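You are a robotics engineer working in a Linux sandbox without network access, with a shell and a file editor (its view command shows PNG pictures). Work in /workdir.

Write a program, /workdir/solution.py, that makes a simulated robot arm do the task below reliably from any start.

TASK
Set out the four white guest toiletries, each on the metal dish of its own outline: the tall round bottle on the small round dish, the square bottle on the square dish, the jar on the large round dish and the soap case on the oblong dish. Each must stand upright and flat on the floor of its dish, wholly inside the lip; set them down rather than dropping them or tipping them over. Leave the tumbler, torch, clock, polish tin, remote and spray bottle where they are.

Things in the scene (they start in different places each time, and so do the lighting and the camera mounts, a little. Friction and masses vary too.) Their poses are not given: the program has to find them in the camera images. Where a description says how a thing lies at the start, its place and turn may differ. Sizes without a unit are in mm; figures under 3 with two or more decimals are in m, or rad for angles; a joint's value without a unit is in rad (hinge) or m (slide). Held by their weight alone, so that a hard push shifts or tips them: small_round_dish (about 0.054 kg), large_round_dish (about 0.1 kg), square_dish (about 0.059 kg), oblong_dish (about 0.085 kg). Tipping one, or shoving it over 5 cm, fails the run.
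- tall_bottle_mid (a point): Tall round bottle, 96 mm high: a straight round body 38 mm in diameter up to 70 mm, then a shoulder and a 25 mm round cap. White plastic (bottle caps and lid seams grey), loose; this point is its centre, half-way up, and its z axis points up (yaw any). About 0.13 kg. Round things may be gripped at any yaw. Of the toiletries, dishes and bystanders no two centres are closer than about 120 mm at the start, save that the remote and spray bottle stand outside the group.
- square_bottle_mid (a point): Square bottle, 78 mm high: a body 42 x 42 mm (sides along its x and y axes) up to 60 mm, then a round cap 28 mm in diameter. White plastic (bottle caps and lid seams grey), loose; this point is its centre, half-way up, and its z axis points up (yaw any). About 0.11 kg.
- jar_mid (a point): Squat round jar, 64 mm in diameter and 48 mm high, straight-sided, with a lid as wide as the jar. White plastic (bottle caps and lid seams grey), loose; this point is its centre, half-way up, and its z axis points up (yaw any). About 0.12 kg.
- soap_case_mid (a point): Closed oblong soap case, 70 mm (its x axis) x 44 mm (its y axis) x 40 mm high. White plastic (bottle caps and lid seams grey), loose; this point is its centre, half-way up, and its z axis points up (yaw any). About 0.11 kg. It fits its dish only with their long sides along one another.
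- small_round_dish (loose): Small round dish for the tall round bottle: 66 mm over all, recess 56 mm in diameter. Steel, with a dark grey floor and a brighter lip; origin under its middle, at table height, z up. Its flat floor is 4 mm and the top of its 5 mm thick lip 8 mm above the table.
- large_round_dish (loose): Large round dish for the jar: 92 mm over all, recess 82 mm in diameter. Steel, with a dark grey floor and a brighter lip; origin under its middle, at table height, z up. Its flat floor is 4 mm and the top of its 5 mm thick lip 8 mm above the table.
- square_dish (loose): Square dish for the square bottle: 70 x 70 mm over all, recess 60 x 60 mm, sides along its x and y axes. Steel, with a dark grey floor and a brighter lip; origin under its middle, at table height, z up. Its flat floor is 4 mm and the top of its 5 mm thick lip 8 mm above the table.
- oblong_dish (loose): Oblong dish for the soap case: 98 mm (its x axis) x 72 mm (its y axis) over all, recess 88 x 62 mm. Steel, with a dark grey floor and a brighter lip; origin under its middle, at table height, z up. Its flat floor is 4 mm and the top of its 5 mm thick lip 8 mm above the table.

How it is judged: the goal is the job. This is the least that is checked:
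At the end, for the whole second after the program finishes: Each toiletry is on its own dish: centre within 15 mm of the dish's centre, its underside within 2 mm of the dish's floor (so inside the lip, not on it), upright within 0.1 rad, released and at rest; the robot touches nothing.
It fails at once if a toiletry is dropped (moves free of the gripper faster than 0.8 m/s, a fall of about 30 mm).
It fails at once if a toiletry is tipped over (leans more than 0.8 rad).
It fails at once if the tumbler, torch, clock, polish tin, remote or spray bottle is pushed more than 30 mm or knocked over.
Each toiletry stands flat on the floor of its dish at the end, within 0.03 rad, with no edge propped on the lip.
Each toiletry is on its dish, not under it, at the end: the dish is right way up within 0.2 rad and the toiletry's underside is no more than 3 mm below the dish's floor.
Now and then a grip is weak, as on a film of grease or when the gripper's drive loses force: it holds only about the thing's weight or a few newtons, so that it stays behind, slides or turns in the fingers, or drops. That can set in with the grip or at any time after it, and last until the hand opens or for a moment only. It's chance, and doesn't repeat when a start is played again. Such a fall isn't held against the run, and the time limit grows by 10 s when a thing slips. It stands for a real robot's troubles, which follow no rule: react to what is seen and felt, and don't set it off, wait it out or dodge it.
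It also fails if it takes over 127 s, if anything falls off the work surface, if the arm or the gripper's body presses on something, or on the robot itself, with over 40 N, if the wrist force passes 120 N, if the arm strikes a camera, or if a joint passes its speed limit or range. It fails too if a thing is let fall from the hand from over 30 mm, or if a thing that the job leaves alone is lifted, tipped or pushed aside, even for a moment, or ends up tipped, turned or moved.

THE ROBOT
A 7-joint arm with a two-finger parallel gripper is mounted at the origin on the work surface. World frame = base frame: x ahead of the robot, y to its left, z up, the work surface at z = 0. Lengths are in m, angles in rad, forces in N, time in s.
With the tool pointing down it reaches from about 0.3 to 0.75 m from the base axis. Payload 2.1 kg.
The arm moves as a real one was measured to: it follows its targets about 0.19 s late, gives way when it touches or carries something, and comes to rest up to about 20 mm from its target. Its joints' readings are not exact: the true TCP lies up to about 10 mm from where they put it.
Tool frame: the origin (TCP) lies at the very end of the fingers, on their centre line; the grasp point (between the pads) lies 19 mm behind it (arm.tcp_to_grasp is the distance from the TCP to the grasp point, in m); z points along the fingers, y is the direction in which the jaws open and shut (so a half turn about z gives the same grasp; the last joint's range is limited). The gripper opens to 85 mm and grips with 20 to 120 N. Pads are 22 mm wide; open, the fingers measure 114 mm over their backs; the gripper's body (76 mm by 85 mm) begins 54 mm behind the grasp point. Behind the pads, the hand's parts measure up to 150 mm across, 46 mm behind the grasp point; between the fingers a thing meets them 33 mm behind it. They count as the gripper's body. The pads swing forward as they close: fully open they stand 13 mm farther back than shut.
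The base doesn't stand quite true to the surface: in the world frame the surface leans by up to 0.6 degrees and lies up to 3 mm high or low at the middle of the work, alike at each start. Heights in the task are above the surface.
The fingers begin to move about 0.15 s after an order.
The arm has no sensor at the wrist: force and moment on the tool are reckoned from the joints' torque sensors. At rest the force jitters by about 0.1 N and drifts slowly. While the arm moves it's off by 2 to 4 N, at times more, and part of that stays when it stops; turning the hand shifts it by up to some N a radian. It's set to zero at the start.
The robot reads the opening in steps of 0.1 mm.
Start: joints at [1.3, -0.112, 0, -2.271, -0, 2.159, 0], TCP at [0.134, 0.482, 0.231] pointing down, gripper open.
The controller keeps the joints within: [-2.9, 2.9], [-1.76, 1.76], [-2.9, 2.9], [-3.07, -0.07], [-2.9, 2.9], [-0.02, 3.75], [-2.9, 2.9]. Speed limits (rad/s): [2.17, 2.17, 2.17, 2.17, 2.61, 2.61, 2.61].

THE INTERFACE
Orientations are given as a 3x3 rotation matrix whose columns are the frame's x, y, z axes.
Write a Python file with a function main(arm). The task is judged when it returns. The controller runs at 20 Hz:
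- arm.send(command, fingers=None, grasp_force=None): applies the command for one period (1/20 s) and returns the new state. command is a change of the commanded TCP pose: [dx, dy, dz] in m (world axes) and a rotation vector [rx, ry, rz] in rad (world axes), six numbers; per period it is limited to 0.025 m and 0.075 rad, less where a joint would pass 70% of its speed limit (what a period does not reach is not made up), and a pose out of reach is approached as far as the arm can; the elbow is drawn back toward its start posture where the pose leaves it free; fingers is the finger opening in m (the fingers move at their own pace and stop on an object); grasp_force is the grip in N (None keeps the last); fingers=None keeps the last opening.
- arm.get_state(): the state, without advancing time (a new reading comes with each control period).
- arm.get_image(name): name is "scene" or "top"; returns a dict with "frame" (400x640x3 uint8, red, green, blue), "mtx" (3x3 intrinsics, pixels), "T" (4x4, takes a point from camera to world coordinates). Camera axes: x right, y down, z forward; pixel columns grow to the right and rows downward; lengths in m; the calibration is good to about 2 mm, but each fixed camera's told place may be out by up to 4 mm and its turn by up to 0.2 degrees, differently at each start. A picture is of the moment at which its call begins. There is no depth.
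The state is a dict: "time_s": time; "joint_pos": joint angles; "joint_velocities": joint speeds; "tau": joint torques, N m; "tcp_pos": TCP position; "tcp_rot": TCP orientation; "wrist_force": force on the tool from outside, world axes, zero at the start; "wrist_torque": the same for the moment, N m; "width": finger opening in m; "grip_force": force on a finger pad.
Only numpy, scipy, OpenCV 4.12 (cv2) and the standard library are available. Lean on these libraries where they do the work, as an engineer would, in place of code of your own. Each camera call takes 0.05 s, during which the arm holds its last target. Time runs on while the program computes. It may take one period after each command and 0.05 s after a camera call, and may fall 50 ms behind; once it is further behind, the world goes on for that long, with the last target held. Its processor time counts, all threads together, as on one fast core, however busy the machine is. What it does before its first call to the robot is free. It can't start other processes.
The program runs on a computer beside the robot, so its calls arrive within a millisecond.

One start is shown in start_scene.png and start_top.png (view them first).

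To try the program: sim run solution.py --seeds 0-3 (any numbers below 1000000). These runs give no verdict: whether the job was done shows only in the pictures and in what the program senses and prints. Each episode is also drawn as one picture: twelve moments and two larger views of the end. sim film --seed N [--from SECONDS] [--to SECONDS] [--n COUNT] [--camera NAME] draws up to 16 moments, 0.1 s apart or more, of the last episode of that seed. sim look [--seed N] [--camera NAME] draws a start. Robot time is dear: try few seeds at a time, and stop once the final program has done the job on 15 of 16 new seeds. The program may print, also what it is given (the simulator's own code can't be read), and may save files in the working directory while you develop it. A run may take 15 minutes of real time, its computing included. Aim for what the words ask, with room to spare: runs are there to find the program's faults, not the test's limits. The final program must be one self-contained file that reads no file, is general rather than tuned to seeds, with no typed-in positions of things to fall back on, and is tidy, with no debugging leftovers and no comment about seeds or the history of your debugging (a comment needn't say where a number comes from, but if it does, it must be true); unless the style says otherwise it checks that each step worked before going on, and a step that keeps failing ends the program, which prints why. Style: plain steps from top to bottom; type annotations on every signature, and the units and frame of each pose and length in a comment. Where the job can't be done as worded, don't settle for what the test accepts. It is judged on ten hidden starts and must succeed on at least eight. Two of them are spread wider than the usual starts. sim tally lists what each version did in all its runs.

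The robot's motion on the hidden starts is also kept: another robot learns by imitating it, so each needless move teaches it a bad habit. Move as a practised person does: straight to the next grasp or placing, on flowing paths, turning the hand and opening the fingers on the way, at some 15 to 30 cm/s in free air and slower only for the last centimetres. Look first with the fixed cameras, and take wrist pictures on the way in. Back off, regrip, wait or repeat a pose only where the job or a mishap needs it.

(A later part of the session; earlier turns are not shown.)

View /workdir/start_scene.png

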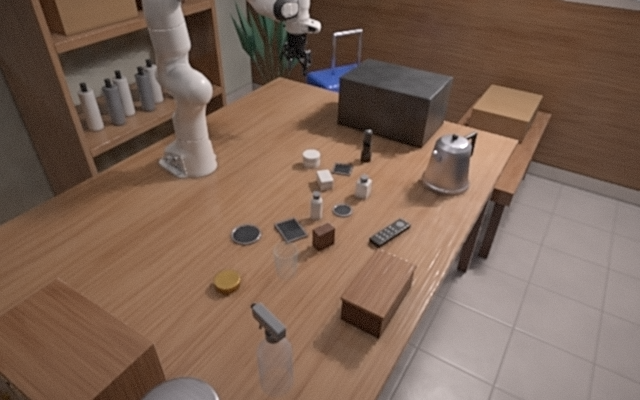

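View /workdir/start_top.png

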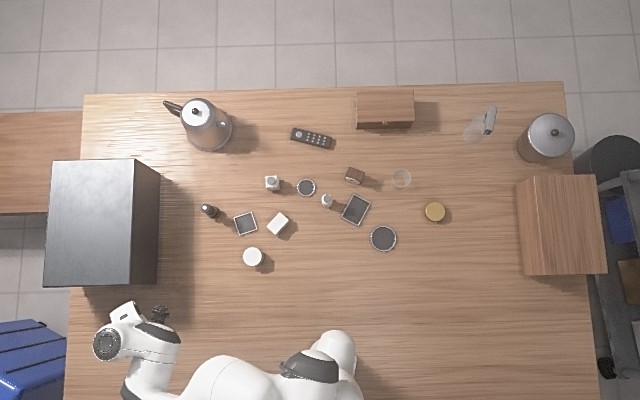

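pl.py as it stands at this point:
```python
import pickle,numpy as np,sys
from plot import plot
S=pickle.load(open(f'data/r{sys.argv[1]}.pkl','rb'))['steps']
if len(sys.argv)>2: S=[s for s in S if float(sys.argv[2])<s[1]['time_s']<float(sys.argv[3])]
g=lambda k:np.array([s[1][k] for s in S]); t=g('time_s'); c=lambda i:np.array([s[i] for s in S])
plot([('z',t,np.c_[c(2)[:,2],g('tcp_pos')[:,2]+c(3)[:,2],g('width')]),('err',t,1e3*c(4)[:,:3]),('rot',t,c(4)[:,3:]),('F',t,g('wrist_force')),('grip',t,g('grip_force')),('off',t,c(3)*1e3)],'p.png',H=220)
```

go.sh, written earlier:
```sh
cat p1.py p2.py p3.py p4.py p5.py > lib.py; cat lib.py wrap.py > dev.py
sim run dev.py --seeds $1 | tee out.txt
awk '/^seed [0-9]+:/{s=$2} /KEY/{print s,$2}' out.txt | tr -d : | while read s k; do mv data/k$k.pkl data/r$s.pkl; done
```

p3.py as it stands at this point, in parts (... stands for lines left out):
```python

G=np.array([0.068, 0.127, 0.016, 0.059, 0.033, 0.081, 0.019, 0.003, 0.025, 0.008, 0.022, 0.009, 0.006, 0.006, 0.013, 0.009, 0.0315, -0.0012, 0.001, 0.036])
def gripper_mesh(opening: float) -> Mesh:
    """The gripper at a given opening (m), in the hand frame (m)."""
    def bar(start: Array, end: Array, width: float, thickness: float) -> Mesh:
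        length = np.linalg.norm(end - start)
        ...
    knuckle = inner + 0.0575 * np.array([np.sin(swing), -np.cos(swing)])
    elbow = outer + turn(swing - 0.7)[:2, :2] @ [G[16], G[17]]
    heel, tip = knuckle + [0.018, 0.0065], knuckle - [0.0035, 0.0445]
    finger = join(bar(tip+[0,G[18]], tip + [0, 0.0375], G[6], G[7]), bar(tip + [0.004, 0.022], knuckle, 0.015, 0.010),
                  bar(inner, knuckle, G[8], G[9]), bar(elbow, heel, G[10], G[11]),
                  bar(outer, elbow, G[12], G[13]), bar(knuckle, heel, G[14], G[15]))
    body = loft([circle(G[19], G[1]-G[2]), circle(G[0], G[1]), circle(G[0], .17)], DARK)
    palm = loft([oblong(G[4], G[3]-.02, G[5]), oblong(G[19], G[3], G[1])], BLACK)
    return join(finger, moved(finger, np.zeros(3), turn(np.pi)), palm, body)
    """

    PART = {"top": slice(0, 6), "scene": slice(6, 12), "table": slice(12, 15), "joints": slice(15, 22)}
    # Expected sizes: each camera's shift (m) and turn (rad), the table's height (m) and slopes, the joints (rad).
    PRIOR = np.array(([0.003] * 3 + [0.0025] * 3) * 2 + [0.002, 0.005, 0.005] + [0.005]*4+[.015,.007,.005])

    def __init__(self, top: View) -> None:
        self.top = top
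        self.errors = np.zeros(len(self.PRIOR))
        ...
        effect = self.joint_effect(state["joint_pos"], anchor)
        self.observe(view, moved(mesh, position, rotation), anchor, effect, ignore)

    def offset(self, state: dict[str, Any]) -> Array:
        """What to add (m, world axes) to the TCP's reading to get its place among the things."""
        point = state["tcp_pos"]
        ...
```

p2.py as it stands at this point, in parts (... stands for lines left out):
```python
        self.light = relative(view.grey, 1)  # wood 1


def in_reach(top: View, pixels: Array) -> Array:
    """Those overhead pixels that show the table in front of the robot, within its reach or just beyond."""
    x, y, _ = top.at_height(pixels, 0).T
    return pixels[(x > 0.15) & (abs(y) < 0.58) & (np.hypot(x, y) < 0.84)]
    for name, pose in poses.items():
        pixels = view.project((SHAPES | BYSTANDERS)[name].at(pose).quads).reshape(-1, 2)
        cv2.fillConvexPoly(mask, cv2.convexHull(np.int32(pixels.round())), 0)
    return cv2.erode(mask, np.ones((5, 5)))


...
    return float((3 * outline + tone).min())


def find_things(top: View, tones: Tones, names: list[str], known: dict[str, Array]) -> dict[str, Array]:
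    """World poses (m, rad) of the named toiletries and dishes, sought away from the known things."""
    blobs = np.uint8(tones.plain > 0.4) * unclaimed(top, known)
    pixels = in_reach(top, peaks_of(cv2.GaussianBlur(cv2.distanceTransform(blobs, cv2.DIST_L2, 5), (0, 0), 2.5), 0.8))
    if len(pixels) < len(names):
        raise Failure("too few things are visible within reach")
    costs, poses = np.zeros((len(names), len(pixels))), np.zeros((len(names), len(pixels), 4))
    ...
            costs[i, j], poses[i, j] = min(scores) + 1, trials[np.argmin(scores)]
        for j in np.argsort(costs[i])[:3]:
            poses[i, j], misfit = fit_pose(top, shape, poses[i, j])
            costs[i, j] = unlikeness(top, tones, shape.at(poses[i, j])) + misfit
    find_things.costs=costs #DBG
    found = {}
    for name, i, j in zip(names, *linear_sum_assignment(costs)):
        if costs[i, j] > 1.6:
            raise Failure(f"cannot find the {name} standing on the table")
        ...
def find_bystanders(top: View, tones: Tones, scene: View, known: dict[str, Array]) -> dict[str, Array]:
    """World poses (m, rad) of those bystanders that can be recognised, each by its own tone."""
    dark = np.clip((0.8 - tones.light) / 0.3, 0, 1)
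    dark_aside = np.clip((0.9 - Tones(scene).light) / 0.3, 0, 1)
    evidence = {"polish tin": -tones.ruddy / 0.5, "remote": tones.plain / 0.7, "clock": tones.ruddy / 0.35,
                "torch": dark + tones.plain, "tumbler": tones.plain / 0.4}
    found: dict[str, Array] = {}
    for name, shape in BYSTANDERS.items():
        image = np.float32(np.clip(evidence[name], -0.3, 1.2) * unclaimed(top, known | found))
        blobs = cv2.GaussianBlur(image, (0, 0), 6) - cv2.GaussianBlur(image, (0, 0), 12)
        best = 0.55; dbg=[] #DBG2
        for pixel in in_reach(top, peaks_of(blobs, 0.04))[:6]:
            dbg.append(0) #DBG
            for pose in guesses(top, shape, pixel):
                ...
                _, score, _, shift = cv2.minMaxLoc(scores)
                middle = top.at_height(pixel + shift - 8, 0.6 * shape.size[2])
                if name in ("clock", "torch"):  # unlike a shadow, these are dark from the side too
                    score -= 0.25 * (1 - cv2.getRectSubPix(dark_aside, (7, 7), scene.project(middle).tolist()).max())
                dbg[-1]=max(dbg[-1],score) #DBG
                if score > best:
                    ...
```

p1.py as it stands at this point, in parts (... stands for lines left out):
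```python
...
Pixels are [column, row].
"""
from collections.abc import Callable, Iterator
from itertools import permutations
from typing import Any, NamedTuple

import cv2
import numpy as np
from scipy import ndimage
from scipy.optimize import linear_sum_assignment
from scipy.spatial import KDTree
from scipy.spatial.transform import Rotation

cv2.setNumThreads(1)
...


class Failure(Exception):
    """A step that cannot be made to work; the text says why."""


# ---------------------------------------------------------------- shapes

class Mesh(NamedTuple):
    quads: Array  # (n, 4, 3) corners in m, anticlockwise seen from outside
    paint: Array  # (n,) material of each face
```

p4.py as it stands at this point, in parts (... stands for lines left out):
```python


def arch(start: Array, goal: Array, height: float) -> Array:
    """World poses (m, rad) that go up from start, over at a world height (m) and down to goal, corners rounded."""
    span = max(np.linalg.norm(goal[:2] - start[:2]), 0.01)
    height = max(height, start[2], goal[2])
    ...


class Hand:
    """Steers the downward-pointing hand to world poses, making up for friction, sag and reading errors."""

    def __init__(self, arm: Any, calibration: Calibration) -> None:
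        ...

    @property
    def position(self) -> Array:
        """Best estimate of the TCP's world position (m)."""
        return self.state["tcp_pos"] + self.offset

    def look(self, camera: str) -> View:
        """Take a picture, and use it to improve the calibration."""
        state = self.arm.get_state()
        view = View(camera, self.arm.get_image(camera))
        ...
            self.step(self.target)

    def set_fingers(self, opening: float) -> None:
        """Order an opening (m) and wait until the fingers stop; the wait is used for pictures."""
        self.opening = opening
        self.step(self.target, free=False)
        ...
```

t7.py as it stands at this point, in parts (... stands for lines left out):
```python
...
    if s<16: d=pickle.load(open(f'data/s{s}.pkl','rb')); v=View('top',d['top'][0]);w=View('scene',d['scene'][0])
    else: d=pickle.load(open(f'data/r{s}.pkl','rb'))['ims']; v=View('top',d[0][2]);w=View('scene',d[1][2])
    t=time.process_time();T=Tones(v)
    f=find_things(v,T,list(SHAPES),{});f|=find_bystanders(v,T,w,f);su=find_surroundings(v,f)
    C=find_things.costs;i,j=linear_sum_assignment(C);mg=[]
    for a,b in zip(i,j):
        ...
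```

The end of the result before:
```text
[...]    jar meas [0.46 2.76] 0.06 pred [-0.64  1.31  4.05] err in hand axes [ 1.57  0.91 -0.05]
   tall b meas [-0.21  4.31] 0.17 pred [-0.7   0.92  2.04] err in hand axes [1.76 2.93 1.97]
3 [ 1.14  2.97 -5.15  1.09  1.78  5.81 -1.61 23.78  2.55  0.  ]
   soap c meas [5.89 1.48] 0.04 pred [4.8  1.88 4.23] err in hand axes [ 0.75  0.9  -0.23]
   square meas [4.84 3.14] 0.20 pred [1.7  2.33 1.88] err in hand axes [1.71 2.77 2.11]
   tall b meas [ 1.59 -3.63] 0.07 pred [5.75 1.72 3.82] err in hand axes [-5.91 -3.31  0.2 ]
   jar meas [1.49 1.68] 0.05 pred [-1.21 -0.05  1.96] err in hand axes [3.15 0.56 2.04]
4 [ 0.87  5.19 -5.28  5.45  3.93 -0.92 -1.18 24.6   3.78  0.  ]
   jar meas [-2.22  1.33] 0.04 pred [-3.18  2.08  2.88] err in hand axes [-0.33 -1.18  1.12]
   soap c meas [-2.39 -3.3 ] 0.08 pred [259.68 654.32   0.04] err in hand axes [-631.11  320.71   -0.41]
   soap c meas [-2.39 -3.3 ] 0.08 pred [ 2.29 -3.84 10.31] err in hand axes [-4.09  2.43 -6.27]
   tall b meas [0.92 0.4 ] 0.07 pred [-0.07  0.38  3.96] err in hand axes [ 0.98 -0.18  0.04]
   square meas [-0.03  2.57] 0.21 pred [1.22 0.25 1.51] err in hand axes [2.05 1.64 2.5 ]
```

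```bash
cd /workdir; python3 - <<'E'
import re
s=open('p3.py').read()
G=[0.07, 0.128, 0.022, 0.062, 0.032, 0.081, 0.019, 0.003, 0.024, 0.008, 0.022, 0.009, 0.006, 0.006, 0.013, 0.009, 0.0315, -0.001, 0.002, 0.03]
s=re.sub(r"G=np.array.*\n","",s).replace("G[1]-G[2]","0.106").replace("G[3]-.02","0.042").replace("tip+[0,G[18]]","tip + [0, 0.002]").replace("circle(G[0], .17)","circle(G[0], 0.170)").replace("G[16]","0.0315")
s=re.sub(r"G\[(\d+)\]",lambda m:"%.3f"%G[int(m[1])],s)
s=s.replace('The gripper at a given opening (m), in the hand frame (m).','The gripper as it looks to the camera at a given opening (m), in the hand frame (m).')
a=s.index("    # Expected sizes");b=s.index("    def __init__(self, top")
s=s[:a]+'''    # Each camera's shift (m) and turn (rad) in world axes, the table's height (m) and slopes, the joints (rad):
    # their usual values, as measured on this robot, and how far they may be from those.
    USUAL = np.array([0] * 12 + [0, 0.003, -0.0045] + [0.001, 0.003, 0.004, 0, 0.020, 0.003, 0])
    SPREAD = np.array(([0.003] * 3 + [0.0022] * 3) * 2 + [0.002, 0.004, 0.004] + [0.004] * 4 + [0.008, 0.005, 0.004])

'''+s[b:]
s=s.replace("PRIOR","SPREAD").replace("self.errors = np.zeros(len(self.SPREAD))","self.errors = self.USUAL")
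s=s.replace("            self.errors = self.SPREAD * regress(terms * self.SPREAD, seen, weight, np.ones(len(self.SPREAD)))","            scaled = regress(terms * self.SPREAD, seen - terms @ self.USUAL, weight, np.ones(len(self.SPREAD)))\n            self.errors = self.USUAL + self.SPREAD * scaled")
s=s.replace("0.15 ** 2","0.2 ** 2")
a=s.index("    def offset(")
s=s[:a]+'''    def still_stands(self, scene: View, shape: Shape, pose: Array) -> bool:
        """Whether the side camera clearly shows a thing at a world pose (m, rad)."""
        anchor = pose[:3] + [0, 0, 0.75 * shape.size[2]]
        shift = (self.table_effect(anchor) + self.camera_effect(scene, anchor)) @ self.errors
        found = match(scene, shape.at(pose + np.r_[shift, 0]), anchor + shift)
        return found.misfit < 0.4 and np.linalg.norm(found.pixel - scene.project(anchor + shift)) < 1

    def offset(self, state: dict[str, Any]) -> Array:
        """Shift (m) and rotation vector (rad), in world axes, from the TCP's reading to its pose among the things."""
        point, angles = state["tcp_pos"], state["joint_pos"]
        shift = (self.joint_effect(angles, point) - self.table_effect(point * [1, 1, 0])) @ self.errors
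        return np.r_[shift, self.errors[self.PART["joints"]] @ joint_axes(angles)[1]]
'''
open('p3.py','w').write(s)
s=open('p2.py').read()
s=s.replace("best = 0.55; dbg=[] #DBG2","best = 0.7\n        dbg=[] #DBG")
s=s.replace('''names: list[str], known: dict[str, Array]) -> dict[str, Array]:
    """World poses (m, rad) of the named toiletries and dishes, sought away from the known things."""
    blobs = np.uint8(tones.plain > 0.4) * unclaimed(top, known)
    pixels = in_reach(top, peaks_of(cv2.GaussianBlur(cv2.distanceTransform(blobs, cv2.DIST_L2, 5), (0, 0), 2.5), 0.8))
''','''scene: View, names: list[str], mask: Array | bool = True) -> dict[str, Array]:
    """World poses (m, rad) of the named toiletries and dishes, sought within a mask of overhead pixels."""
    depth = cv2.distanceTransform(np.uint8((tones.plain > 0.4) & mask), cv2.DIST_L2, 5)
    pixels = within(top, peaks_of(cv2.GaussianBlur(depth, (0, 0), 2.5), 0.8), 0.80)
''')
s=s.replace('''def in_reach(top: View, pixels: Array) -> Array:
    """Those overhead pixels that show the table in front of the robot, within its reach or just beyond."""''','''def within(top: View, pixels: Array, reach: float) -> Array:
    """Those overhead pixels that show the table in front of the robot, within `reach` (m) of its base."""''').replace("< 0.84)]","< reach)]").replace("in_reach(top, peaks_of(blobs, 0.04))","within(top, peaks_of(blobs, 0.04), 0.88)").replace("[:6]","[:8]").replace("0.58","0.6").replace("0.8), 0.80)","0.8), 0.82)")
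s=s.replace('''shape.at(poses[i, j])) + misfit
''','''shape.at(poses[i, j])) + misfit
            if WHITE in shape.mesh.paint:  # from above the torch can pass for a bottle, but not from the side
                costs[i, j] += 0.5 * darkness(scene, poses[i, j, :3] + [0, 0, 0.6 * shape.size[2]])
''')
s=s.replace('''def find_things(''','''def darkness(view: View, point: Array) -> float:
    """How dark (0 to 1) the picture is at a world point (m), compared with the table around it."""
    pixel = view.project(point).tolist()
    spot, around = (cv2.getRectSubPix(view.grey, (n, n), pixel) for n in (7, 61))
    return float(np.clip((0.8 - np.percentile(spot, 25) / (np.median(around) + 1)) / 0.3, 0, 1))


def find_things(''')
s=s.replace("    dark_aside = np.clip((0.9 - Tones(scene).light) / 0.3, 0, 1)\n","").replace("0.25 * (1 - cv2.getRectSubPix(dark_aside, (7, 7), scene.project(middle).tolist()).max())","0.15 * (1 - darkness(scene, middle))")
s=s.replace("return cv2.erode(mask, np.ones((5, 5)))","return cv2.erode(mask, np.ones((5, 5))) > 0")
open('p2.py','w').write(s)
s=open('p1.py').read().replace("from scipy import ndimage\n","").replace("from scipy.spatial import KDTree\n","").replace("from itertools import permutations","from functools import cache\nfrom itertools import permutations, product")
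s=s.replace('''says why."""
''','''says why."""


class Mishap(Exception):
    """A step that went wrong and is worth another try; the text says how."""
''');open('p1.py','w').write(s)
E
cat > p4.py <<'E'


# ---------------------------------------------------------------- moving

PERIOD = 0.05  # s
LAGS = np.linspace(0.13, 0.29, 5)  # s: the arm is expected at the mean of its targets of this long ago
CRUISE, CREEP, ACCELERATION = 0.27, 0.025, 0.7  # m/s, m/s, m/s^2
TURN_RADIUS = 0.27  # m of travel that one rad of turning counts for
GRIP = 50.0  # N


class Hand:
    """Steers the downward-pointing hand to world poses, making up for friction, sag and reading errors."""

    def __init__(self, arm: Any, calibration: Calibration) -> None:
        self.arm, self.calibration = arm, calibration
        self.state = arm.get_state()
        self.offset = calibration.offset(self.state)  # m and rad, world axes; follows the calibration smoothly
        x_axis = self.state["tcp_rot"][:, 0]
        self.target = np.r_[self.position, np.arctan2(x_axis[1], x_axis[0])]  # world pose, m and rad
        self.history = [np.r_[self.state["time_s"] - PERIOD, self.target]]  # recent targets with their times
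        self.error = np.zeros(6)  # m and rad, world axes
        self.feedback = np.zeros(6)  # m and rad, world axes
        self.forces = [self.state["wrist_force"][2]]  # N, world z
        self.opening = 0.085  # m, as ordered
        self.held: Mesh | None = None  # m, hand frame

    @property
    def position(self) -> Array:
        """Best estimate of the TCP's world position (m)."""
        return self.state["tcp_pos"] + self.offset[:3]

    @property
    def push(self) -> float:
        """Upward force (N) on the hand, above its recent level."""
        return self.forces[-1] - np.median(self.forces[-24:])

    def look(self, camera: str) -> View:
        """Take a picture, and use it to improve the calibration."""
        state = self.arm.get_state()
        self.history.append(np.r_[state["time_s"], self.target])
        view = View(camera, self.arm.get_image(camera))
        self.calibration.observe_hand(view, state, self.held)
        return view

    def step(self, target: Array, free: bool = True) -> None:
        """Command a world pose (m, rad) for one period, with PID feedback that only builds up in free air."""
        elapsed = self.state["time_s"] - self.history[-1][0]
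        self.state = self.arm.get_state()
        now = self.state["time_s"]
        times, *poses = np.transpose(self.history)
        due = np.array([np.interp(now - LAGS, times, values).mean() for values in poses])
        drift = 0.3 * free * (self.calibration.offset(self.state) - self.offset)
        self.offset = self.offset + drift
        twist = Rotation.from_matrix(turn(due[3]) @ FLIP @ self.state["tcp_rot"].T).as_rotvec()
        error = np.r_[due[:3] - self.state["tcp_pos"], twist] - self.offset
        feedback = 0.75 * error + 0.9 * (error - self.error)
        limit = np.repeat([0.005, 0.02], 3)
        command = np.insert(target - self.target, 3, [0, 0]) - drift + feedback - self.feedback
        command += 1.3 * PERIOD * free * np.clip(error, -limit, limit)
        self.target, self.error, self.feedback = target, error, feedback
        self.history = self.history[-10:] + [np.r_[now, target]]
        self.state = self.arm.send(command, fingers=self.opening, grasp_force=GRIP)
        self.forces.append(self.state["wrist_force"][2])

    def follow(self, path: Array, creep: float = 0.0, watch: bool = True) -> Iterator[float]:
        """Move along world poses (m, rad), slowly for the last `creep` m, yielding the way left (m) each period.

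        With `watch`, each camera takes one look at the hand on the way in.
        """
        marks = np.r_[0, np.cumsum(np.linalg.norm(np.diff(path, axis=0) * [1, 1, 1, TURN_RADIUS], axis=1))]
        looks = [(0.16 + creep, "top"), (0.11 + creep, "scene")] * watch  # m of way left
        left, speed, looked = marks[-1], 0.0, False
        while left > 0:
            looking = bool(looks) and left < looks[0][0] and not looked
            speed = min(CRUISE, speed + ACCELERATION * PERIOD, CREEP + 2.8 * max(left - creep, 0))
            left = max(left - speed * PERIOD * (1.5 if looking or looked else 1), 0)  # strides over a look's pause
            self.step(np.array([np.interp(marks[-1] - left, marks, values) for values in path.T]))
            yield left
            if looked := looking:
                self.look(looks.pop(0)[1])
        for _ in range(12):
            if np.linalg.norm(self.position - self.target[:3]) < 0.003:
                return
            self.step(self.target)
            yield 0.0

    def stop_pressing(self) -> None:
        """Bring the target back up to the height at which the hand was stopped."""
        height = self.position[2] - 0.002
        while self.target[2] < height:
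            self.step(np.r_[self.target[:2], min(height, self.target[2] + 0.015), self.target[3]], free=False)

    def set_fingers(self, opening: float) -> None:
        """Order an opening (m) and wait until the fingers stop; the wait is used for pictures."""
        self.opening = opening
        for camera in ("scene", "top"):
            self.step(self.target, free=False)
            self.look(camera)
        self.step(self.target, free=False)
        for _ in range(30):
            before = self.state["width"]
            self.step(self.target, free=False)
            if abs(self.state["width"] - opening) < 0.002 or abs(self.state["width"] - before) < 0.0003:
                return


# ---------------------------------------------------------------- planning

CLEAR_HEIGHT = 0.17  # m above the table: clear of the torch, the tallest thing in the group


class Grasp(NamedTuple):
    cost: float
    width: float  # m, of the toiletry between the pads
    height: float  # m, of the TCP above the toiletry's underside
    pick_yaw: float  # rad, world
    pick_opening: float  # m
    place_yaw: float  # rad, world
    place_opening: float  # m


@cache
def edge_points(name: str) -> Array:
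    """Points (m, the thing's own frame) about a centimetre apart on the edges that a hand from above could meet."""
    quads = (SHAPES | BYSTANDERS)[name].mesh.quads
    points = np.linspace(quads[:, 2], quads[:, 3], 12).reshape(-1, 3)
    points = points[np.argsort(-points[:, 2] - np.hypot(points[:, 0], points[:, 1]))]
    return points[np.unique(np.round(points / 0.009), axis=0, return_index=True)[1]]


def obstacles_for(name: str, poses: dict[str, Array]) -> Array:
    """World points (m) on everything but the named toiletry and the dishes, which the fingertips stay above."""
    return np.vstack([edge_points(other) @ turn(pose[3]).T + pose[:3] for other, pose in poses.items()
                      if other != name and other not in DISH_OF.values()])


def hand_boxes(opening: float) -> Array:
    """Boxes round the hand at an opening (m): rows of centre x, y, half size x, y and lowest z (m, hand frame)."""
    tip = 0.0572 - np.sqrt(0.0575 ** 2 - (opening / 2 - 0.0057) ** 2)  # the pads swing back as they open
    return np.array([[0, 0, 0.011, opening / 2 + 0.013, tip],
                     [0, 0, 0.019, opening / 2 + 0.020, tip + 0.028],
                     [0, 0, 0.015, opening / 2 + 0.032, tip + 0.040],
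                     [0, 0, 0.015, 0.070, 0.075],
                     [0, 0, 0.038, 0.043, 0.073],
                     [0, 0, 0.048, 0.048, 0.160],
                     [0.045, -0.045, 0.040, 0.040, 0.170]])


def clearance(poses: Array, boxes: Array, points: Array) -> Array:
    """Distance (m) from world points (m) to the hand's boxes and all above them, at each world pose (m, rad)."""
    near = ((points[:, :2] > poses[:, :2].min(0) - 0.15) & (points[:, :2] < poses[:, :2].max(0) + 0.15)).all(1)
    dx, dy, z = np.moveaxis(points[near] - poses[:, None, :3], -1, 0)
    cos, sin = np.cos(poses[:, 3:]), np.sin(poses[:, 3:])
    x, y = cos * dx + sin * dy, cos * dy - sin * dx
    return np.min([np.maximum(np.maximum(abs(x - cx) - hx, abs(y - cy) - hy), low - z).min(1, initial=0.1)
                   for cx, cy, hx, hy, low in boxes], 0)


def plan_grasp(name: str, poses: dict[str, Array], surroundings: Array, yaw_now: float) -> Grasp:
    """The grasp that leaves most room at both ends and needs least turning from a world yaw (rad)."""
    shape, obstacles = SHAPES[name], obstacles_for(name, poses)
    length, width, tall = shape.size
    lowest = max(0.011, tall - 0.046)  # pads on the body, palm clear of the top

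    def options(pose: Array, across: float, twist: float, height: float) -> tuple[Array, Array, Array]:
        """Cost, world yaw (rad) and best opening (m) of each way to hold the toiletry at a world pose (m, rad)."""
        yaws = pose[3] + twist + np.arange(-30, 31) * (shape.symmetry or np.pi / 16)
        last_joint = np.arctan2(pose[1], pose[0]) - yaws
        yaws, last_joint = yaws[abs(last_joint) < 2.3], last_joint[abs(last_joint) < 2.3]
        hands = np.c_[np.tile(pose[:3] + [0, 0, height], (len(yaws), 1)), yaws]
        openings = np.unique(np.minimum(across + np.array([0.015, 0.021, 0.028]), 0.085))
        costs = np.array([(np.maximum(0.020 - clearance(hands, hand_boxes(opening), obstacles), 0) / 0.005) ** 2
                          + ((across + 0.028 - opening) / 0.009) ** 2 for opening in openings])
        hemmed_in = np.clip((0.04 - clearance(hands, hand_boxes(0.085), surroundings)) / 0.01, 0, 5)
        return costs.min(0) + hemmed_in + 0.15 * last_joint ** 2, yaws, openings[costs.argmin(0)]

    sides = [(width, 0.0)] + [(length, np.pi / 2)] * (shape.symmetry == np.pi)
    grasps = []
    for (across, twist), extra in product(sides, (0.0, 0.008)):
        pick_costs, picks, pick_openings = options(poses[name], across, twist, lowest + extra)
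        place_costs, places, place_openings = options(seat(name, poses), across, twist, lowest + extra)
        costs = (pick_costs + 0.7 * abs(picks - yaw_now))[:, None] + place_costs + abs(picks[:, None] - places)
        i, j = np.unravel_index(costs.argmin(), costs.shape)
        grasps.append(Grasp(costs[i, j] + extra / 0.004, across, lowest + extra,
                            picks[i], pick_openings[i], places[j], place_openings[j]))
    return min(grasps)


def seat(name: str, poses: dict[str, Array]) -> Array:
    """World pose (m, rad) of a toiletry in the middle of its dish."""
    return poses[DISH_OF[name]] + [0, 0, DISH_FLOOR, 0]


def plan_order(names: list[str], poses: dict[str, Array], surroundings: Array, here: Array) -> list[str]:
    """The order with the roomiest grasps and the least travel from a world pose (m, rad)."""
    @cache
    def grasp_cost(name: str, done: frozenset[str]) -> float:
        return plan_grasp(name, poses | {other: seat(other, poses) for other in done}, surroundings, 0.0).cost

    def cost(order: tuple[str, ...]) -> float:
        starts = [here] + [seat(name, poses) for name in order]
        return sum(grasp_cost(name, frozenset(order[:i])) + np.linalg.norm((poses[name] - starts[i])[:2]) / TURN_RADIUS
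                   for i, name in enumerate(order))

    return list(min(permutations(names), key=cost))


def arch(start: Array, goal: Array, height: float) -> Array:
    """World poses (m, rad) that go up from start, over at a world height (m) and down to goal, corners rounded."""
    span = max(np.linalg.norm(goal[:2] - start[:2]), 0.01)
    run = min(0.12, span / 2)
    rise, fall = np.clip([height - start[2] - 0.025, height - goal[2] - 0.04], 0, 0.10)
    t = np.linspace(0, 1, 20)[:, None]
    bezier = np.c_[(1 - t) ** 2, 2 * t * (1 - t), t ** 2]
    along, z = np.vstack([[0, start[2]], bezier @ [[0, height - rise], [0, height], [run, height]],
                          np.linspace([run, height], [span - run, height], 30),
                          bezier @ [[span - run, height], [span, height], [span, height - fall]], [span, goal[2]]]).T
    path = start + np.outer(along / span, goal - start)
    path[:, 2] = z
    radius = np.hypot(path[:, 0], path[:, 1])
    bulge = max(0, min(0.36, radius[0], radius[-1]) - radius.min())  # keeps away from the robot's own base
    path[:, :2] *= (1 + bulge * np.sin(np.pi * along / span) / radius)[:, None]
    return path


def plan_path(start: Array, goal: Array, boxes: Array, obstacles: Array, least: float) -> Array:
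    """The lowest arch between two world poses (m, rad), from world height `least` (m) up, that clears the obstacles."""
    least = max(least, start[2], goal[2])
    ends = clearance(np.array([start, goal]), boxes, obstacles) - 0.003
    for height in np.arange(least, max(least, 0.24 - boxes[:, 4].min()) + 0.001, 0.02):
        path = arch(start, goal, height)
        away = np.linalg.norm(path[:, None, :2] - [start[:2], goal[:2]], axis=2)
        if (clearance(path, boxes, obstacles) >= np.minimum((ends + 0.7 * away).min(1), 0.028)).all():
            break
    return path
E
sed -i '/elapsed = self.state/d' p4.py
cat > p5.py <<'E'


# ---------------------------------------------------------------- the steps

def safe_height(poses: dict[str, Array]) -> float:
    """Height (m) above the table below which nothing may travel: high if a bystander could not be located."""
    return 0.06 if all(name in poses for name in ("clock", "torch", "tumbler")) else CLEAR_HEIGHT


def pick(hand: Hand, name: str, poses: dict[str, Array], grasp: Grasp) -> Array:
    """Grip a toiletry. Returns where the middle of its underside is in the hand frame (m)."""
    pose = poses[name]
    goal = np.r_[pose[:2], pose[2] + grasp.height, grasp.pick_yaw]
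    least = max(safe_height(poses), SHAPES[name].size[2] + 0.075)
    boxes = hand_boxes(max(hand.opening, grasp.pick_opening))
    path = plan_path(hand.target, goal + [0, 0, 0.015, 0], boxes, obstacles_for(name, poses), least)
    for left in hand.follow(np.vstack([path, goal])):
        if hand.target[2] > path[:, 2].max() - 0.015:
            hand.opening = grasp.pick_opening
        if left < 0.12 and hand.push > 9:
            hand.stop_pressing()
            raise Mishap("the hand met something on the way down")
    print(name,'arr',(hand.position-goal[:3])*1e3,np.array(grasp[1:])*1e3,'cost %.1f'%grasp.cost,'clr',1e3*np.r_[clearance(goal[None],hand_boxes(grasp.pick_opening),obstacles_for(name,poses)),clearance(np.r_[seat(name,poses)[:3]+[0,0,grasp.height],grasp.place_yaw][None],hand_boxes(grasp.place_opening),obstacles_for(name,poses))]) #DBG
    for _ in range(2):
        hand.set_fingers(0.0)
        if abs(hand.state["width"] - grasp.width) < 0.005 and hand.state["grip_force"] > GRIP / 3:
            inside = turn(-grasp.pick_yaw) @ (pose[:3] - hand.position) * [1, 0, 1]  # the jaws have centred it
            poses[name] = np.r_[hand.position + turn(grasp.pick_yaw) @ inside, pose[3]]
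            hand.held = moved(SHAPES[name].mesh, inside, turn(pose[3] - grasp.pick_yaw))
            return inside
        print('REGRIP',hand.state['time_s'],hand.state['width'],hand.state['grip_force']) #DBG
        hand.set_fingers(grasp.pick_opening)
    raise Mishap("the fingers got no firm grip")


def place(hand: Hand, name: str, poses: dict[str, Array], grasp: Grasp, inside: Array) -> bool:
    """Carry a toiletry, held at `inside` (m, hand frame), to its dish, lower it until it touches and let go.

    Returns whether it was felt to touch at the height of the dish's floor.
    """
    goal = np.r_[seat(name, poses)[:3] - turn(grasp.place_yaw) @ inside, grasp.place_yaw]
    load = np.r_[inside[:2], np.ptp(hand.held.quads, axis=(0, 1))[:2] / 2, inside[2] - 0.015]  # it may slide down
    boxes = np.vstack([hand_boxes(grasp.width), load])
    path = plan_path(hand.target, goal, boxes, obstacles_for(name, poses), safe_height(poses) + 0.015 - inside[2])
    height, touched = hand.position[2], False
    for left in hand.follow(np.vstack([path, goal - [0, 0, 0.015, 0]]), creep=0.020):
        if hand.state["width"] < grasp.width / 2:
            raise Mishap("it slipped out of the fingers")
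        sinking, height = height - hand.position[2], hand.position[2]
        if touched := left < 0.06 and hand.push > 3 and sinking < 0.0005:
            break
    print('   touch',touched,'t %.1f'%hand.state['time_s'],(hand.position-goal[:3])*1e3,'top %.3f'%(path[:,2].max()+inside[2]),'w %.4f'%hand.state['width']) #DBG
    hand.stop_pressing()
    hand.set_fingers(grasp.place_opening)
    if hand.state["width"] < grasp.place_opening - 0.005:
        raise Failure(f"the fingers will not let go of the {name}")
    return touched and height - goal[2] < 0.0025


def look_past_arm(hand: Hand, top: View, spots: Array) -> View:
    """Lift the hand to the nearest place where the arm hides none of the world points (m), and look from overhead."""
    pixels, places = top.project(spots), []
    for radius, bearing in product(np.arange(0.3, 0.66, 0.05), np.arange(-1.3, 1.31, 0.1)):
        ray = np.array([np.cos(bearing), np.sin(bearing), 0])
        wrist = radius * ray + [0, 0, CLEAR_HEIGHT + 0.33]
        limbs = np.r_[np.linspace([0, 0, 0.7], wrist, 12), np.linspace(wrist - [0, 0, 0.25], wrist, 4)]
        gap = np.linalg.norm(top.project(limbs)[:, None] - pixels, axis=2).min()  # pixels
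        if abs(wrist[1]) < 0.42 and (radius < 0.52 or abs(bearing) < 0.35):  # stays over the group, off the furniture
            place = np.r_[wrist[:2], CLEAR_HEIGHT, np.clip(hand.target[3], bearing - 2.2, bearing + 2.2)]
            places.append((np.linalg.norm(place[:2] - hand.target[:2]) + 0.05 * max(70 - gap, 0), place))
    goal = min(places, key=lambda entry: entry[0])[1]
    above = np.r_[hand.target[:2], max(hand.target[2], 0.10), hand.target[3]]
    for _ in hand.follow(np.vstack([hand.target, arch(above, goal + [0, 0, 0.02, 0], max(above[2], CLEAR_HEIGHT + 0.02))]),
                         watch=False):
        pass
    return hand.look("top")


def find_again(hand: Hand, name: str, poses: dict[str, Array], first: View) -> None:
    """Update a toiletry's world pose (m, rad) after a mishap; `first` is the overhead picture of the start."""
    hand.opening = max(hand.opening, 0.064)
    hand.step(hand.target)
    if hand.calibration.still_stands(hand.look("scene"), SHAPES[name], poses[name]):
        print('   still stands') #DBG
        return
    around = circle(0.12, 0) + hand.position * [1, 1, 0]
    top = look_past_arm(hand, first, np.vstack([around, poses[name][:3], seat(name, poses)[:3]]))
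    tones = Tones(top)
    dishes = {other: poses[other] for other in DISH_OF.values()}
    rest = {other: pose for other, pose in poses.items() if other != name and other not in dishes}
    mask = unclaimed(top, rest) & (unclaimed(top, dishes) | (tones.light > Tones(first).light + 0.2))
    poses.update(find_things(top, tones, hand.look("scene"), [name], mask))
    pose, misfit = fit_pose(top, SHAPES[DISH_OF[name]], poses[DISH_OF[name]])
    if misfit < 0.35:  # the fall may have knocked the dish
        poses[DISH_OF[name]] = pose
    print('   found',poses[name]*1e3,find_things.costs.round(2).tolist()) #DBG


def is_seated(name: str, poses: dict[str, Array], felt_floor: bool) -> bool:
    """Whether a toiletry, at the world pose (m, rad) seen from overhead, is wholly inside the lip of its dish."""
    shape, middle = SHAPES[name], seat(name, poses)
    outline = ((shape.at(poses[name]).quads.reshape(-1, 3) - middle[:3]) @ turn(middle[3]))[:, :2]  # m, dish frame
    recess = SHAPES[DISH_OF[name]].size[:2] / 2 - 0.005
    gap = (recess - abs(outline)).min() if shape.symmetry else recess[0] - np.linalg.norm(outline, axis=1).max()
    lean = 0.75 * shape.size[2] * 0.004 / shape.size[1]  # m by which it would look more central if propped on the lip
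    print('FINAL',name,(poses[name]-middle)[[0,1,3]]*1e3,'gap %.1f'%(gap*1e3),felt_floor) #DBG
    return gap > 0.001 + (0 if felt_floor else lean)


def set_out(arm: Any) -> None:
    # 1. Find everything, and tie the cameras and the arm together.
    top, scene = (View(camera, arm.get_image(camera)) for camera in ("top", "scene"))
    tones = Tones(top)
    poses = find_things(top, tones, scene, list(SHAPES))  # world, m and rad
    poses |= find_bystanders(top, tones, scene, poses)
    if len(poses)<13: print('MISSING',set(BYSTANDERS)-set(poses)) #DBG
    surroundings = find_surroundings(top, poses)
    calibration = Calibration(top)
    for name, shape in SHAPES.items():
        calibration.observe_thing(scene, shape, poses[name])
    calibration.observe_hand(top, arm.get_state(), None)
    hand = Hand(arm, calibration)

    todo, tries, felt_floor = list(DISH_OF), dict.fromkeys(DISH_OF, 0), {}
    trouble = ""
    while todo:
        # 2. Take each toiletry to its dish, trying again after a mishap.
        todo = plan_order(todo, poses, surroundings, hand.target)
        while todo:
            name = todo[0]
            tries[name] += 1
            if tries[name] > 4:
                raise Failure(f"four tries with the {name} have failed; last, {trouble}")
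            grasp = plan_grasp(name, poses, surroundings, hand.target[3])
            try:
                inside = pick(hand, name, poses, grasp)
                felt_floor[name] = place(hand, name, poses, grasp, inside)
                hand.held, poses[name] = None, seat(name, poses)
                todo.remove(name)
            except Mishap as mishap:
                hand.held, trouble = None, str(mishap)
                print(f"Trouble with the {name}: {trouble}.")
                print('   at',hand.state['time_s'],hand.position*1e3) #DBG
                find_again(hand, name, poses, top)

        # 3. Withdraw and check from overhead; whatever is not inside its lip is set down afresh.
        result = look_past_arm(hand, top, np.array([poses[name][:3] for name in DISH_OF]))
        hand.look('scene') #DBG
        for name in DISH_OF:
            starts = seat(name, poses) + np.c_[oblong(0.008, 0.008, 0), np.zeros(4)]
            fits = [fit_pose(result, SHAPES[name], start, empty=top) for start in starts]
            poses[name] = min(fits, key=lambda fit: fit[1])[0]
            print('mis %.2f'%min(f[1] for f in fits),end=' ') #DBG
            if not is_seated(name, poses, felt_floor[name]):
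                trouble = "it may be propped on the lip"
                print(f"Trouble with the {name}: {trouble}.")
                todo.append(name)


def main(arm: Any) -> None:
    try:
        set_out(arm)
        print("All four toiletries stand on their dishes.")
    except Failure as failure:
        print(f"Stopped: {failure}.")
E
sed -i 's/find_things(v,T,list(SHAPES),{})/find_things(v,T,w,list(SHAPES))/' t7.py; sed -i "s/c(3)\*1e3/c(3)[:,:3]*1e3/" pl.py; OPENBLAS_NUM_THREADS=1 python3 t7.py 0; bash go.sh 1; bash go.sh 4; python3 pl.py 1
```

View /workdir/p.png

```text
polis [0.93 0.7 ] remot [0.89 0.89] clock [0.94 0.62] torch [0.94 0.83] tumbl [0.91 0.64] 0 0.78 margin 0 0.75 worst 0.45
polis [0.98 0.61] remot [0.93 0.93] clock [0.84 0.66] torch [0.9  0.66] tumbl [0.94 0.5 ] 1 0.8 margin 0 0.5 worst 0.56
polis [0.95 0.55] remot [0.96 0.96] clock [0.93 0.68] torch [0.97 0.67] tumbl [0.94 0.54] 2 0.76 margin 0 0.54 worst 0.6
polis [0.91 0.66] remot [0.96 0.96] clock [0.86 0.71] torch [0.93 0.62] tumbl [0.87 0.54] 3 0.82 margin 0 0.69 worst 0.52
polis [0.92 0.67] remot [0.97 0.97] clock [0.9  0.61] torch [0.95 0.65] tumbl [0.9  0.62] 4 0.78 margin 5 0.75 worst 0.5
polis [0.87 0.5 ] remot [0.89 0.89] clock [0.93 0.68] torch [0.96 0.89] tumbl [0.93 0.63] 5 0.73 margin 0 0.7 worst 0.41
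polis [0.95 0.73] remot [0.96 0.96] clock [0.94 0.67] torch [0.96 0.6 ] tumbl [0.95 0.56] 6 0.75 margin 0 0.48 worst 0.52
polis [0.92 0.64] remot [0.96 0.96] clock [0.96 0.7 ] torch [0.94 0.72] tumbl [0.89 0.56] 7 0.8 margin 0 0.77 worst 0.62
polis [0.96 0.78] remot [0.96 0.96] clock [0.98 0.56] torch [0.89 0.67] tumbl [0.95 0.69] 8 0.86 margin 0 0.43 worst 0.73
polis [0.94 0.65] remot [0.94 0.94] clock [0.97 0.56] torch [0.92 0.79] tumbl [0.91 0.6 ] 9 0.75 margin 0 0.72 worst 0.54
polis [0.92 0.62] remot [0.92 0.92] clock [0.96 0.73] torch [0.96 0.83] tumbl [0.93 0.51] 10 0.75 margin 4 0.79 worst 0.39
polis [0.98 0.6 ] remot [0.95 0.95] clock [0.87 0.72] torch [0.88 0.76] tumbl [0.91 0.61] 11 0.72 margin 1 0.78 worst 0.69
polis [0.99 0.67] remot [0.96 0.96] clock [0.83 0.56] torch [0.94 0.82] tumbl [0.95 0.61] 12 0.78 margin 0 0.18 worst 0.81
polis [0.97 0.71] remot [0.9 0.9] clock [0.82 0.58] torch [0.94 0.52] tumbl [0.95 0.61] 13 0.66 margin 0 0.62 worst 0.4
polis [0.9  0.62] remot [0.88 0.88] clock [0.93 0.67] torch [0.91 0.69] tumbl [0.92 0.58] 14 0.75 margin 4 0.5 worst 0.39
polis [0.98 0.62] remot [0.9 0.9] clock [0.89 0.65] torch [0.95 0.6 ] tumbl [0.88 0.63] 15 0.83 margin 0 0.49 worst 1.06
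seed 1: ran (56.28 s, 0.88 s of it while the program computed)
  peaks (forces smoothed over 0.04 s; joint_speed as a share of its limit): {'wrist_N': 11.86, 'joint_speed': 0.52}
  printed:
    jar arr [-1.7 -1.5  0.9] [  64.    11.  2159.8   85.  2159.8   85. ] cost 2.6 clr [22.3 54.5]
       touch True t 7.1 [-0.2  0.9 -0.1] top 0.175 w 0.0629
    square bottle arr [-2.4 -1.4 -1.1] [ 42.   32.  651.   70.  897.3  70. ] cost 1.4 clr [56.5 59.3]
       touch True t 15.0 [-2.8 -0.3 -0.5] top 0.135 w 0.0413
    soap case arr [-1.2 -0.2  1.9] [   44.     11.  -1832.4    72.  -1143.6    72. ] cost 2.8 clr [100.   42.2]
       touch True t 22.7 [ 0.2  0.3 -0.6] top 0.075 w 0.0432
    tall bottle arr [0.6 0.1 0.8] [  38.    50.  -392.7   66.  -392.7   66. ] cost 0.6 clr [23.4 38.6]
       touch True t 29.2 [ 2.3 -1.7  3.7] top 0.175 w 0.0359
    mis 0.40 FINAL tall bottle [-14.   -5.1   0. ] gap -5.9 False
    Trouble with the tall bottle: it may be propped on the lip.
    mis 0.20 FINAL square bottle [-1.1  1.8  6. ] gap 6.9 True
    mis 0.05 FINAL jar [-0.5  1.7  0. ] gap 7.3 True
    mis 0.04 FINAL soap case [ 1.1 -0.4 10.1] gap 7.8 True
    tall bottle arr [ 0.9 -1.4  2.1] [  38.    50.  -392.7   66.  -392.7   66. ] cost 0.1 clr [36.6 38.6]
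       touch True t 37.0 [0.1 0.7 3.8] top 0.075 w 0.0346
    mis 0.29 FINAL tall bottle [-11.3  -4.7   0. ] gap -3.2 False
    Trouble with the tall bottle: it may be propped on the lip.
    mis 0.20 FINAL square bottle [-0.9  2.  19.7] gap 6.6 True
    mis 0.05 FINAL jar [-0.5  1.7  0. ] gap 7.3 True
    mis 0.05 FINAL soap case [ 1.1 -0.4 10.4] gap 7.8 True
    tall bottle arr [ 0.6 -1.1 -0.5] [  38.    50.  -392.7   66.  -392.7   66. ] cost 0.1 clr [36.6 38.6]
    REGRIP 43.5333 0.0008939999999999999 0.0
    REGRIP 44.7333 0.0008939999999999999 0.0
    Trouble with the tall bottle: the fingers got no firm grip.
       at 45.3333 [687.7  64.4  49.8]
       found [607.3  69.3   0.    0. ] [[2.72, 2.92, 2.69, 1.93, 1.19, 2.25]]
    tall bottle arr [-0.9 -1.2  0.6] [  38.    50.  -392.7   66.  -392.7   66. ] cost 0.1 clr [32.6 38.6]
    REGRIP 50.6333 0.0008939999999999999 0.0
    REGRIP 51.8333 0.0008939999999999999 0.0
    Trouble with the tall bottle: the fingers got no firm grip.
       at 52.4333 [607.6  70.1  47.6]
       found [607.2  69.1   0.    0. ] [[2.85, 2.4, 2.7, 2.66, 1.91, 1.2]]
    Stopped: four tries with the tall bottle have failed; last, the fingers got no firm grip.
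    KEY 907996 t 54.9
seed 1 drawn, picture: /workdir/pics/film_23_1.png
1 run
seed 4: ran (31.92 s, 0.92 s of it while the program computed)
  peaks (forces smoothed over 0.04 s; joint_speed as a share of its limit): {'wrist_N': 10.98, 'joint_speed': 0.46}
  printed:
    jar arr [-1.3 -1.3  1.4] [  64.    11.  1178.1   85.  1178.1   85. ] cost 1.7 clr [100. 100.]
       touch True t 7.4 [ 0.6 -2.6 -1.5] top 0.075 w 0.0629
    soap case arr [ 1.1 -2.  -0.4] [   70.     11.     89.3    85.  -1154.2    85. ] cost 6.2 clr [20.  80.5]
       touch True t 15.7 [-0.1 -0.3  1.7] top 0.155 w 0.0688
    tall bottle arr [ 0.5 -0.8  0.9] [   38.     50.  -1178.1    66.  -1178.1    66. ] cost 0.2 clr [71.7 75.8]
       touch True t 20.7 [-0.2  0.9 -0.6] top 0.075 w 0.0362
    square bottle arr [-1.1  1.3 -0.1] [  42.    32.  -899.4   70.  -179.2   70. ] cost 1.4 clr [17.1 30.1]
       touch True t 28.0 [ 1.7 -1.5  2.6] top 0.115 w 0.0410
    mis 0.07 FINAL tall bottle [1.8 1.  0. ] gap 7.0 True
    mis 0.18 FINAL square bottle [  0.6   1.4 -15.4] gap 7.2 False
    mis 0.04 FINAL jar [ 1.  -1.2  0. ] gap 7.5 True
    mis 0.07 FINAL soap case [ 1.6  0.2 -4.7] gap 7.4 True
    All four toiletries stand on their dishes.
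    KEY 907437 t 30.5
seed 4 drawn, picture: /workdir/pics/film_24_4.png
1 run
```

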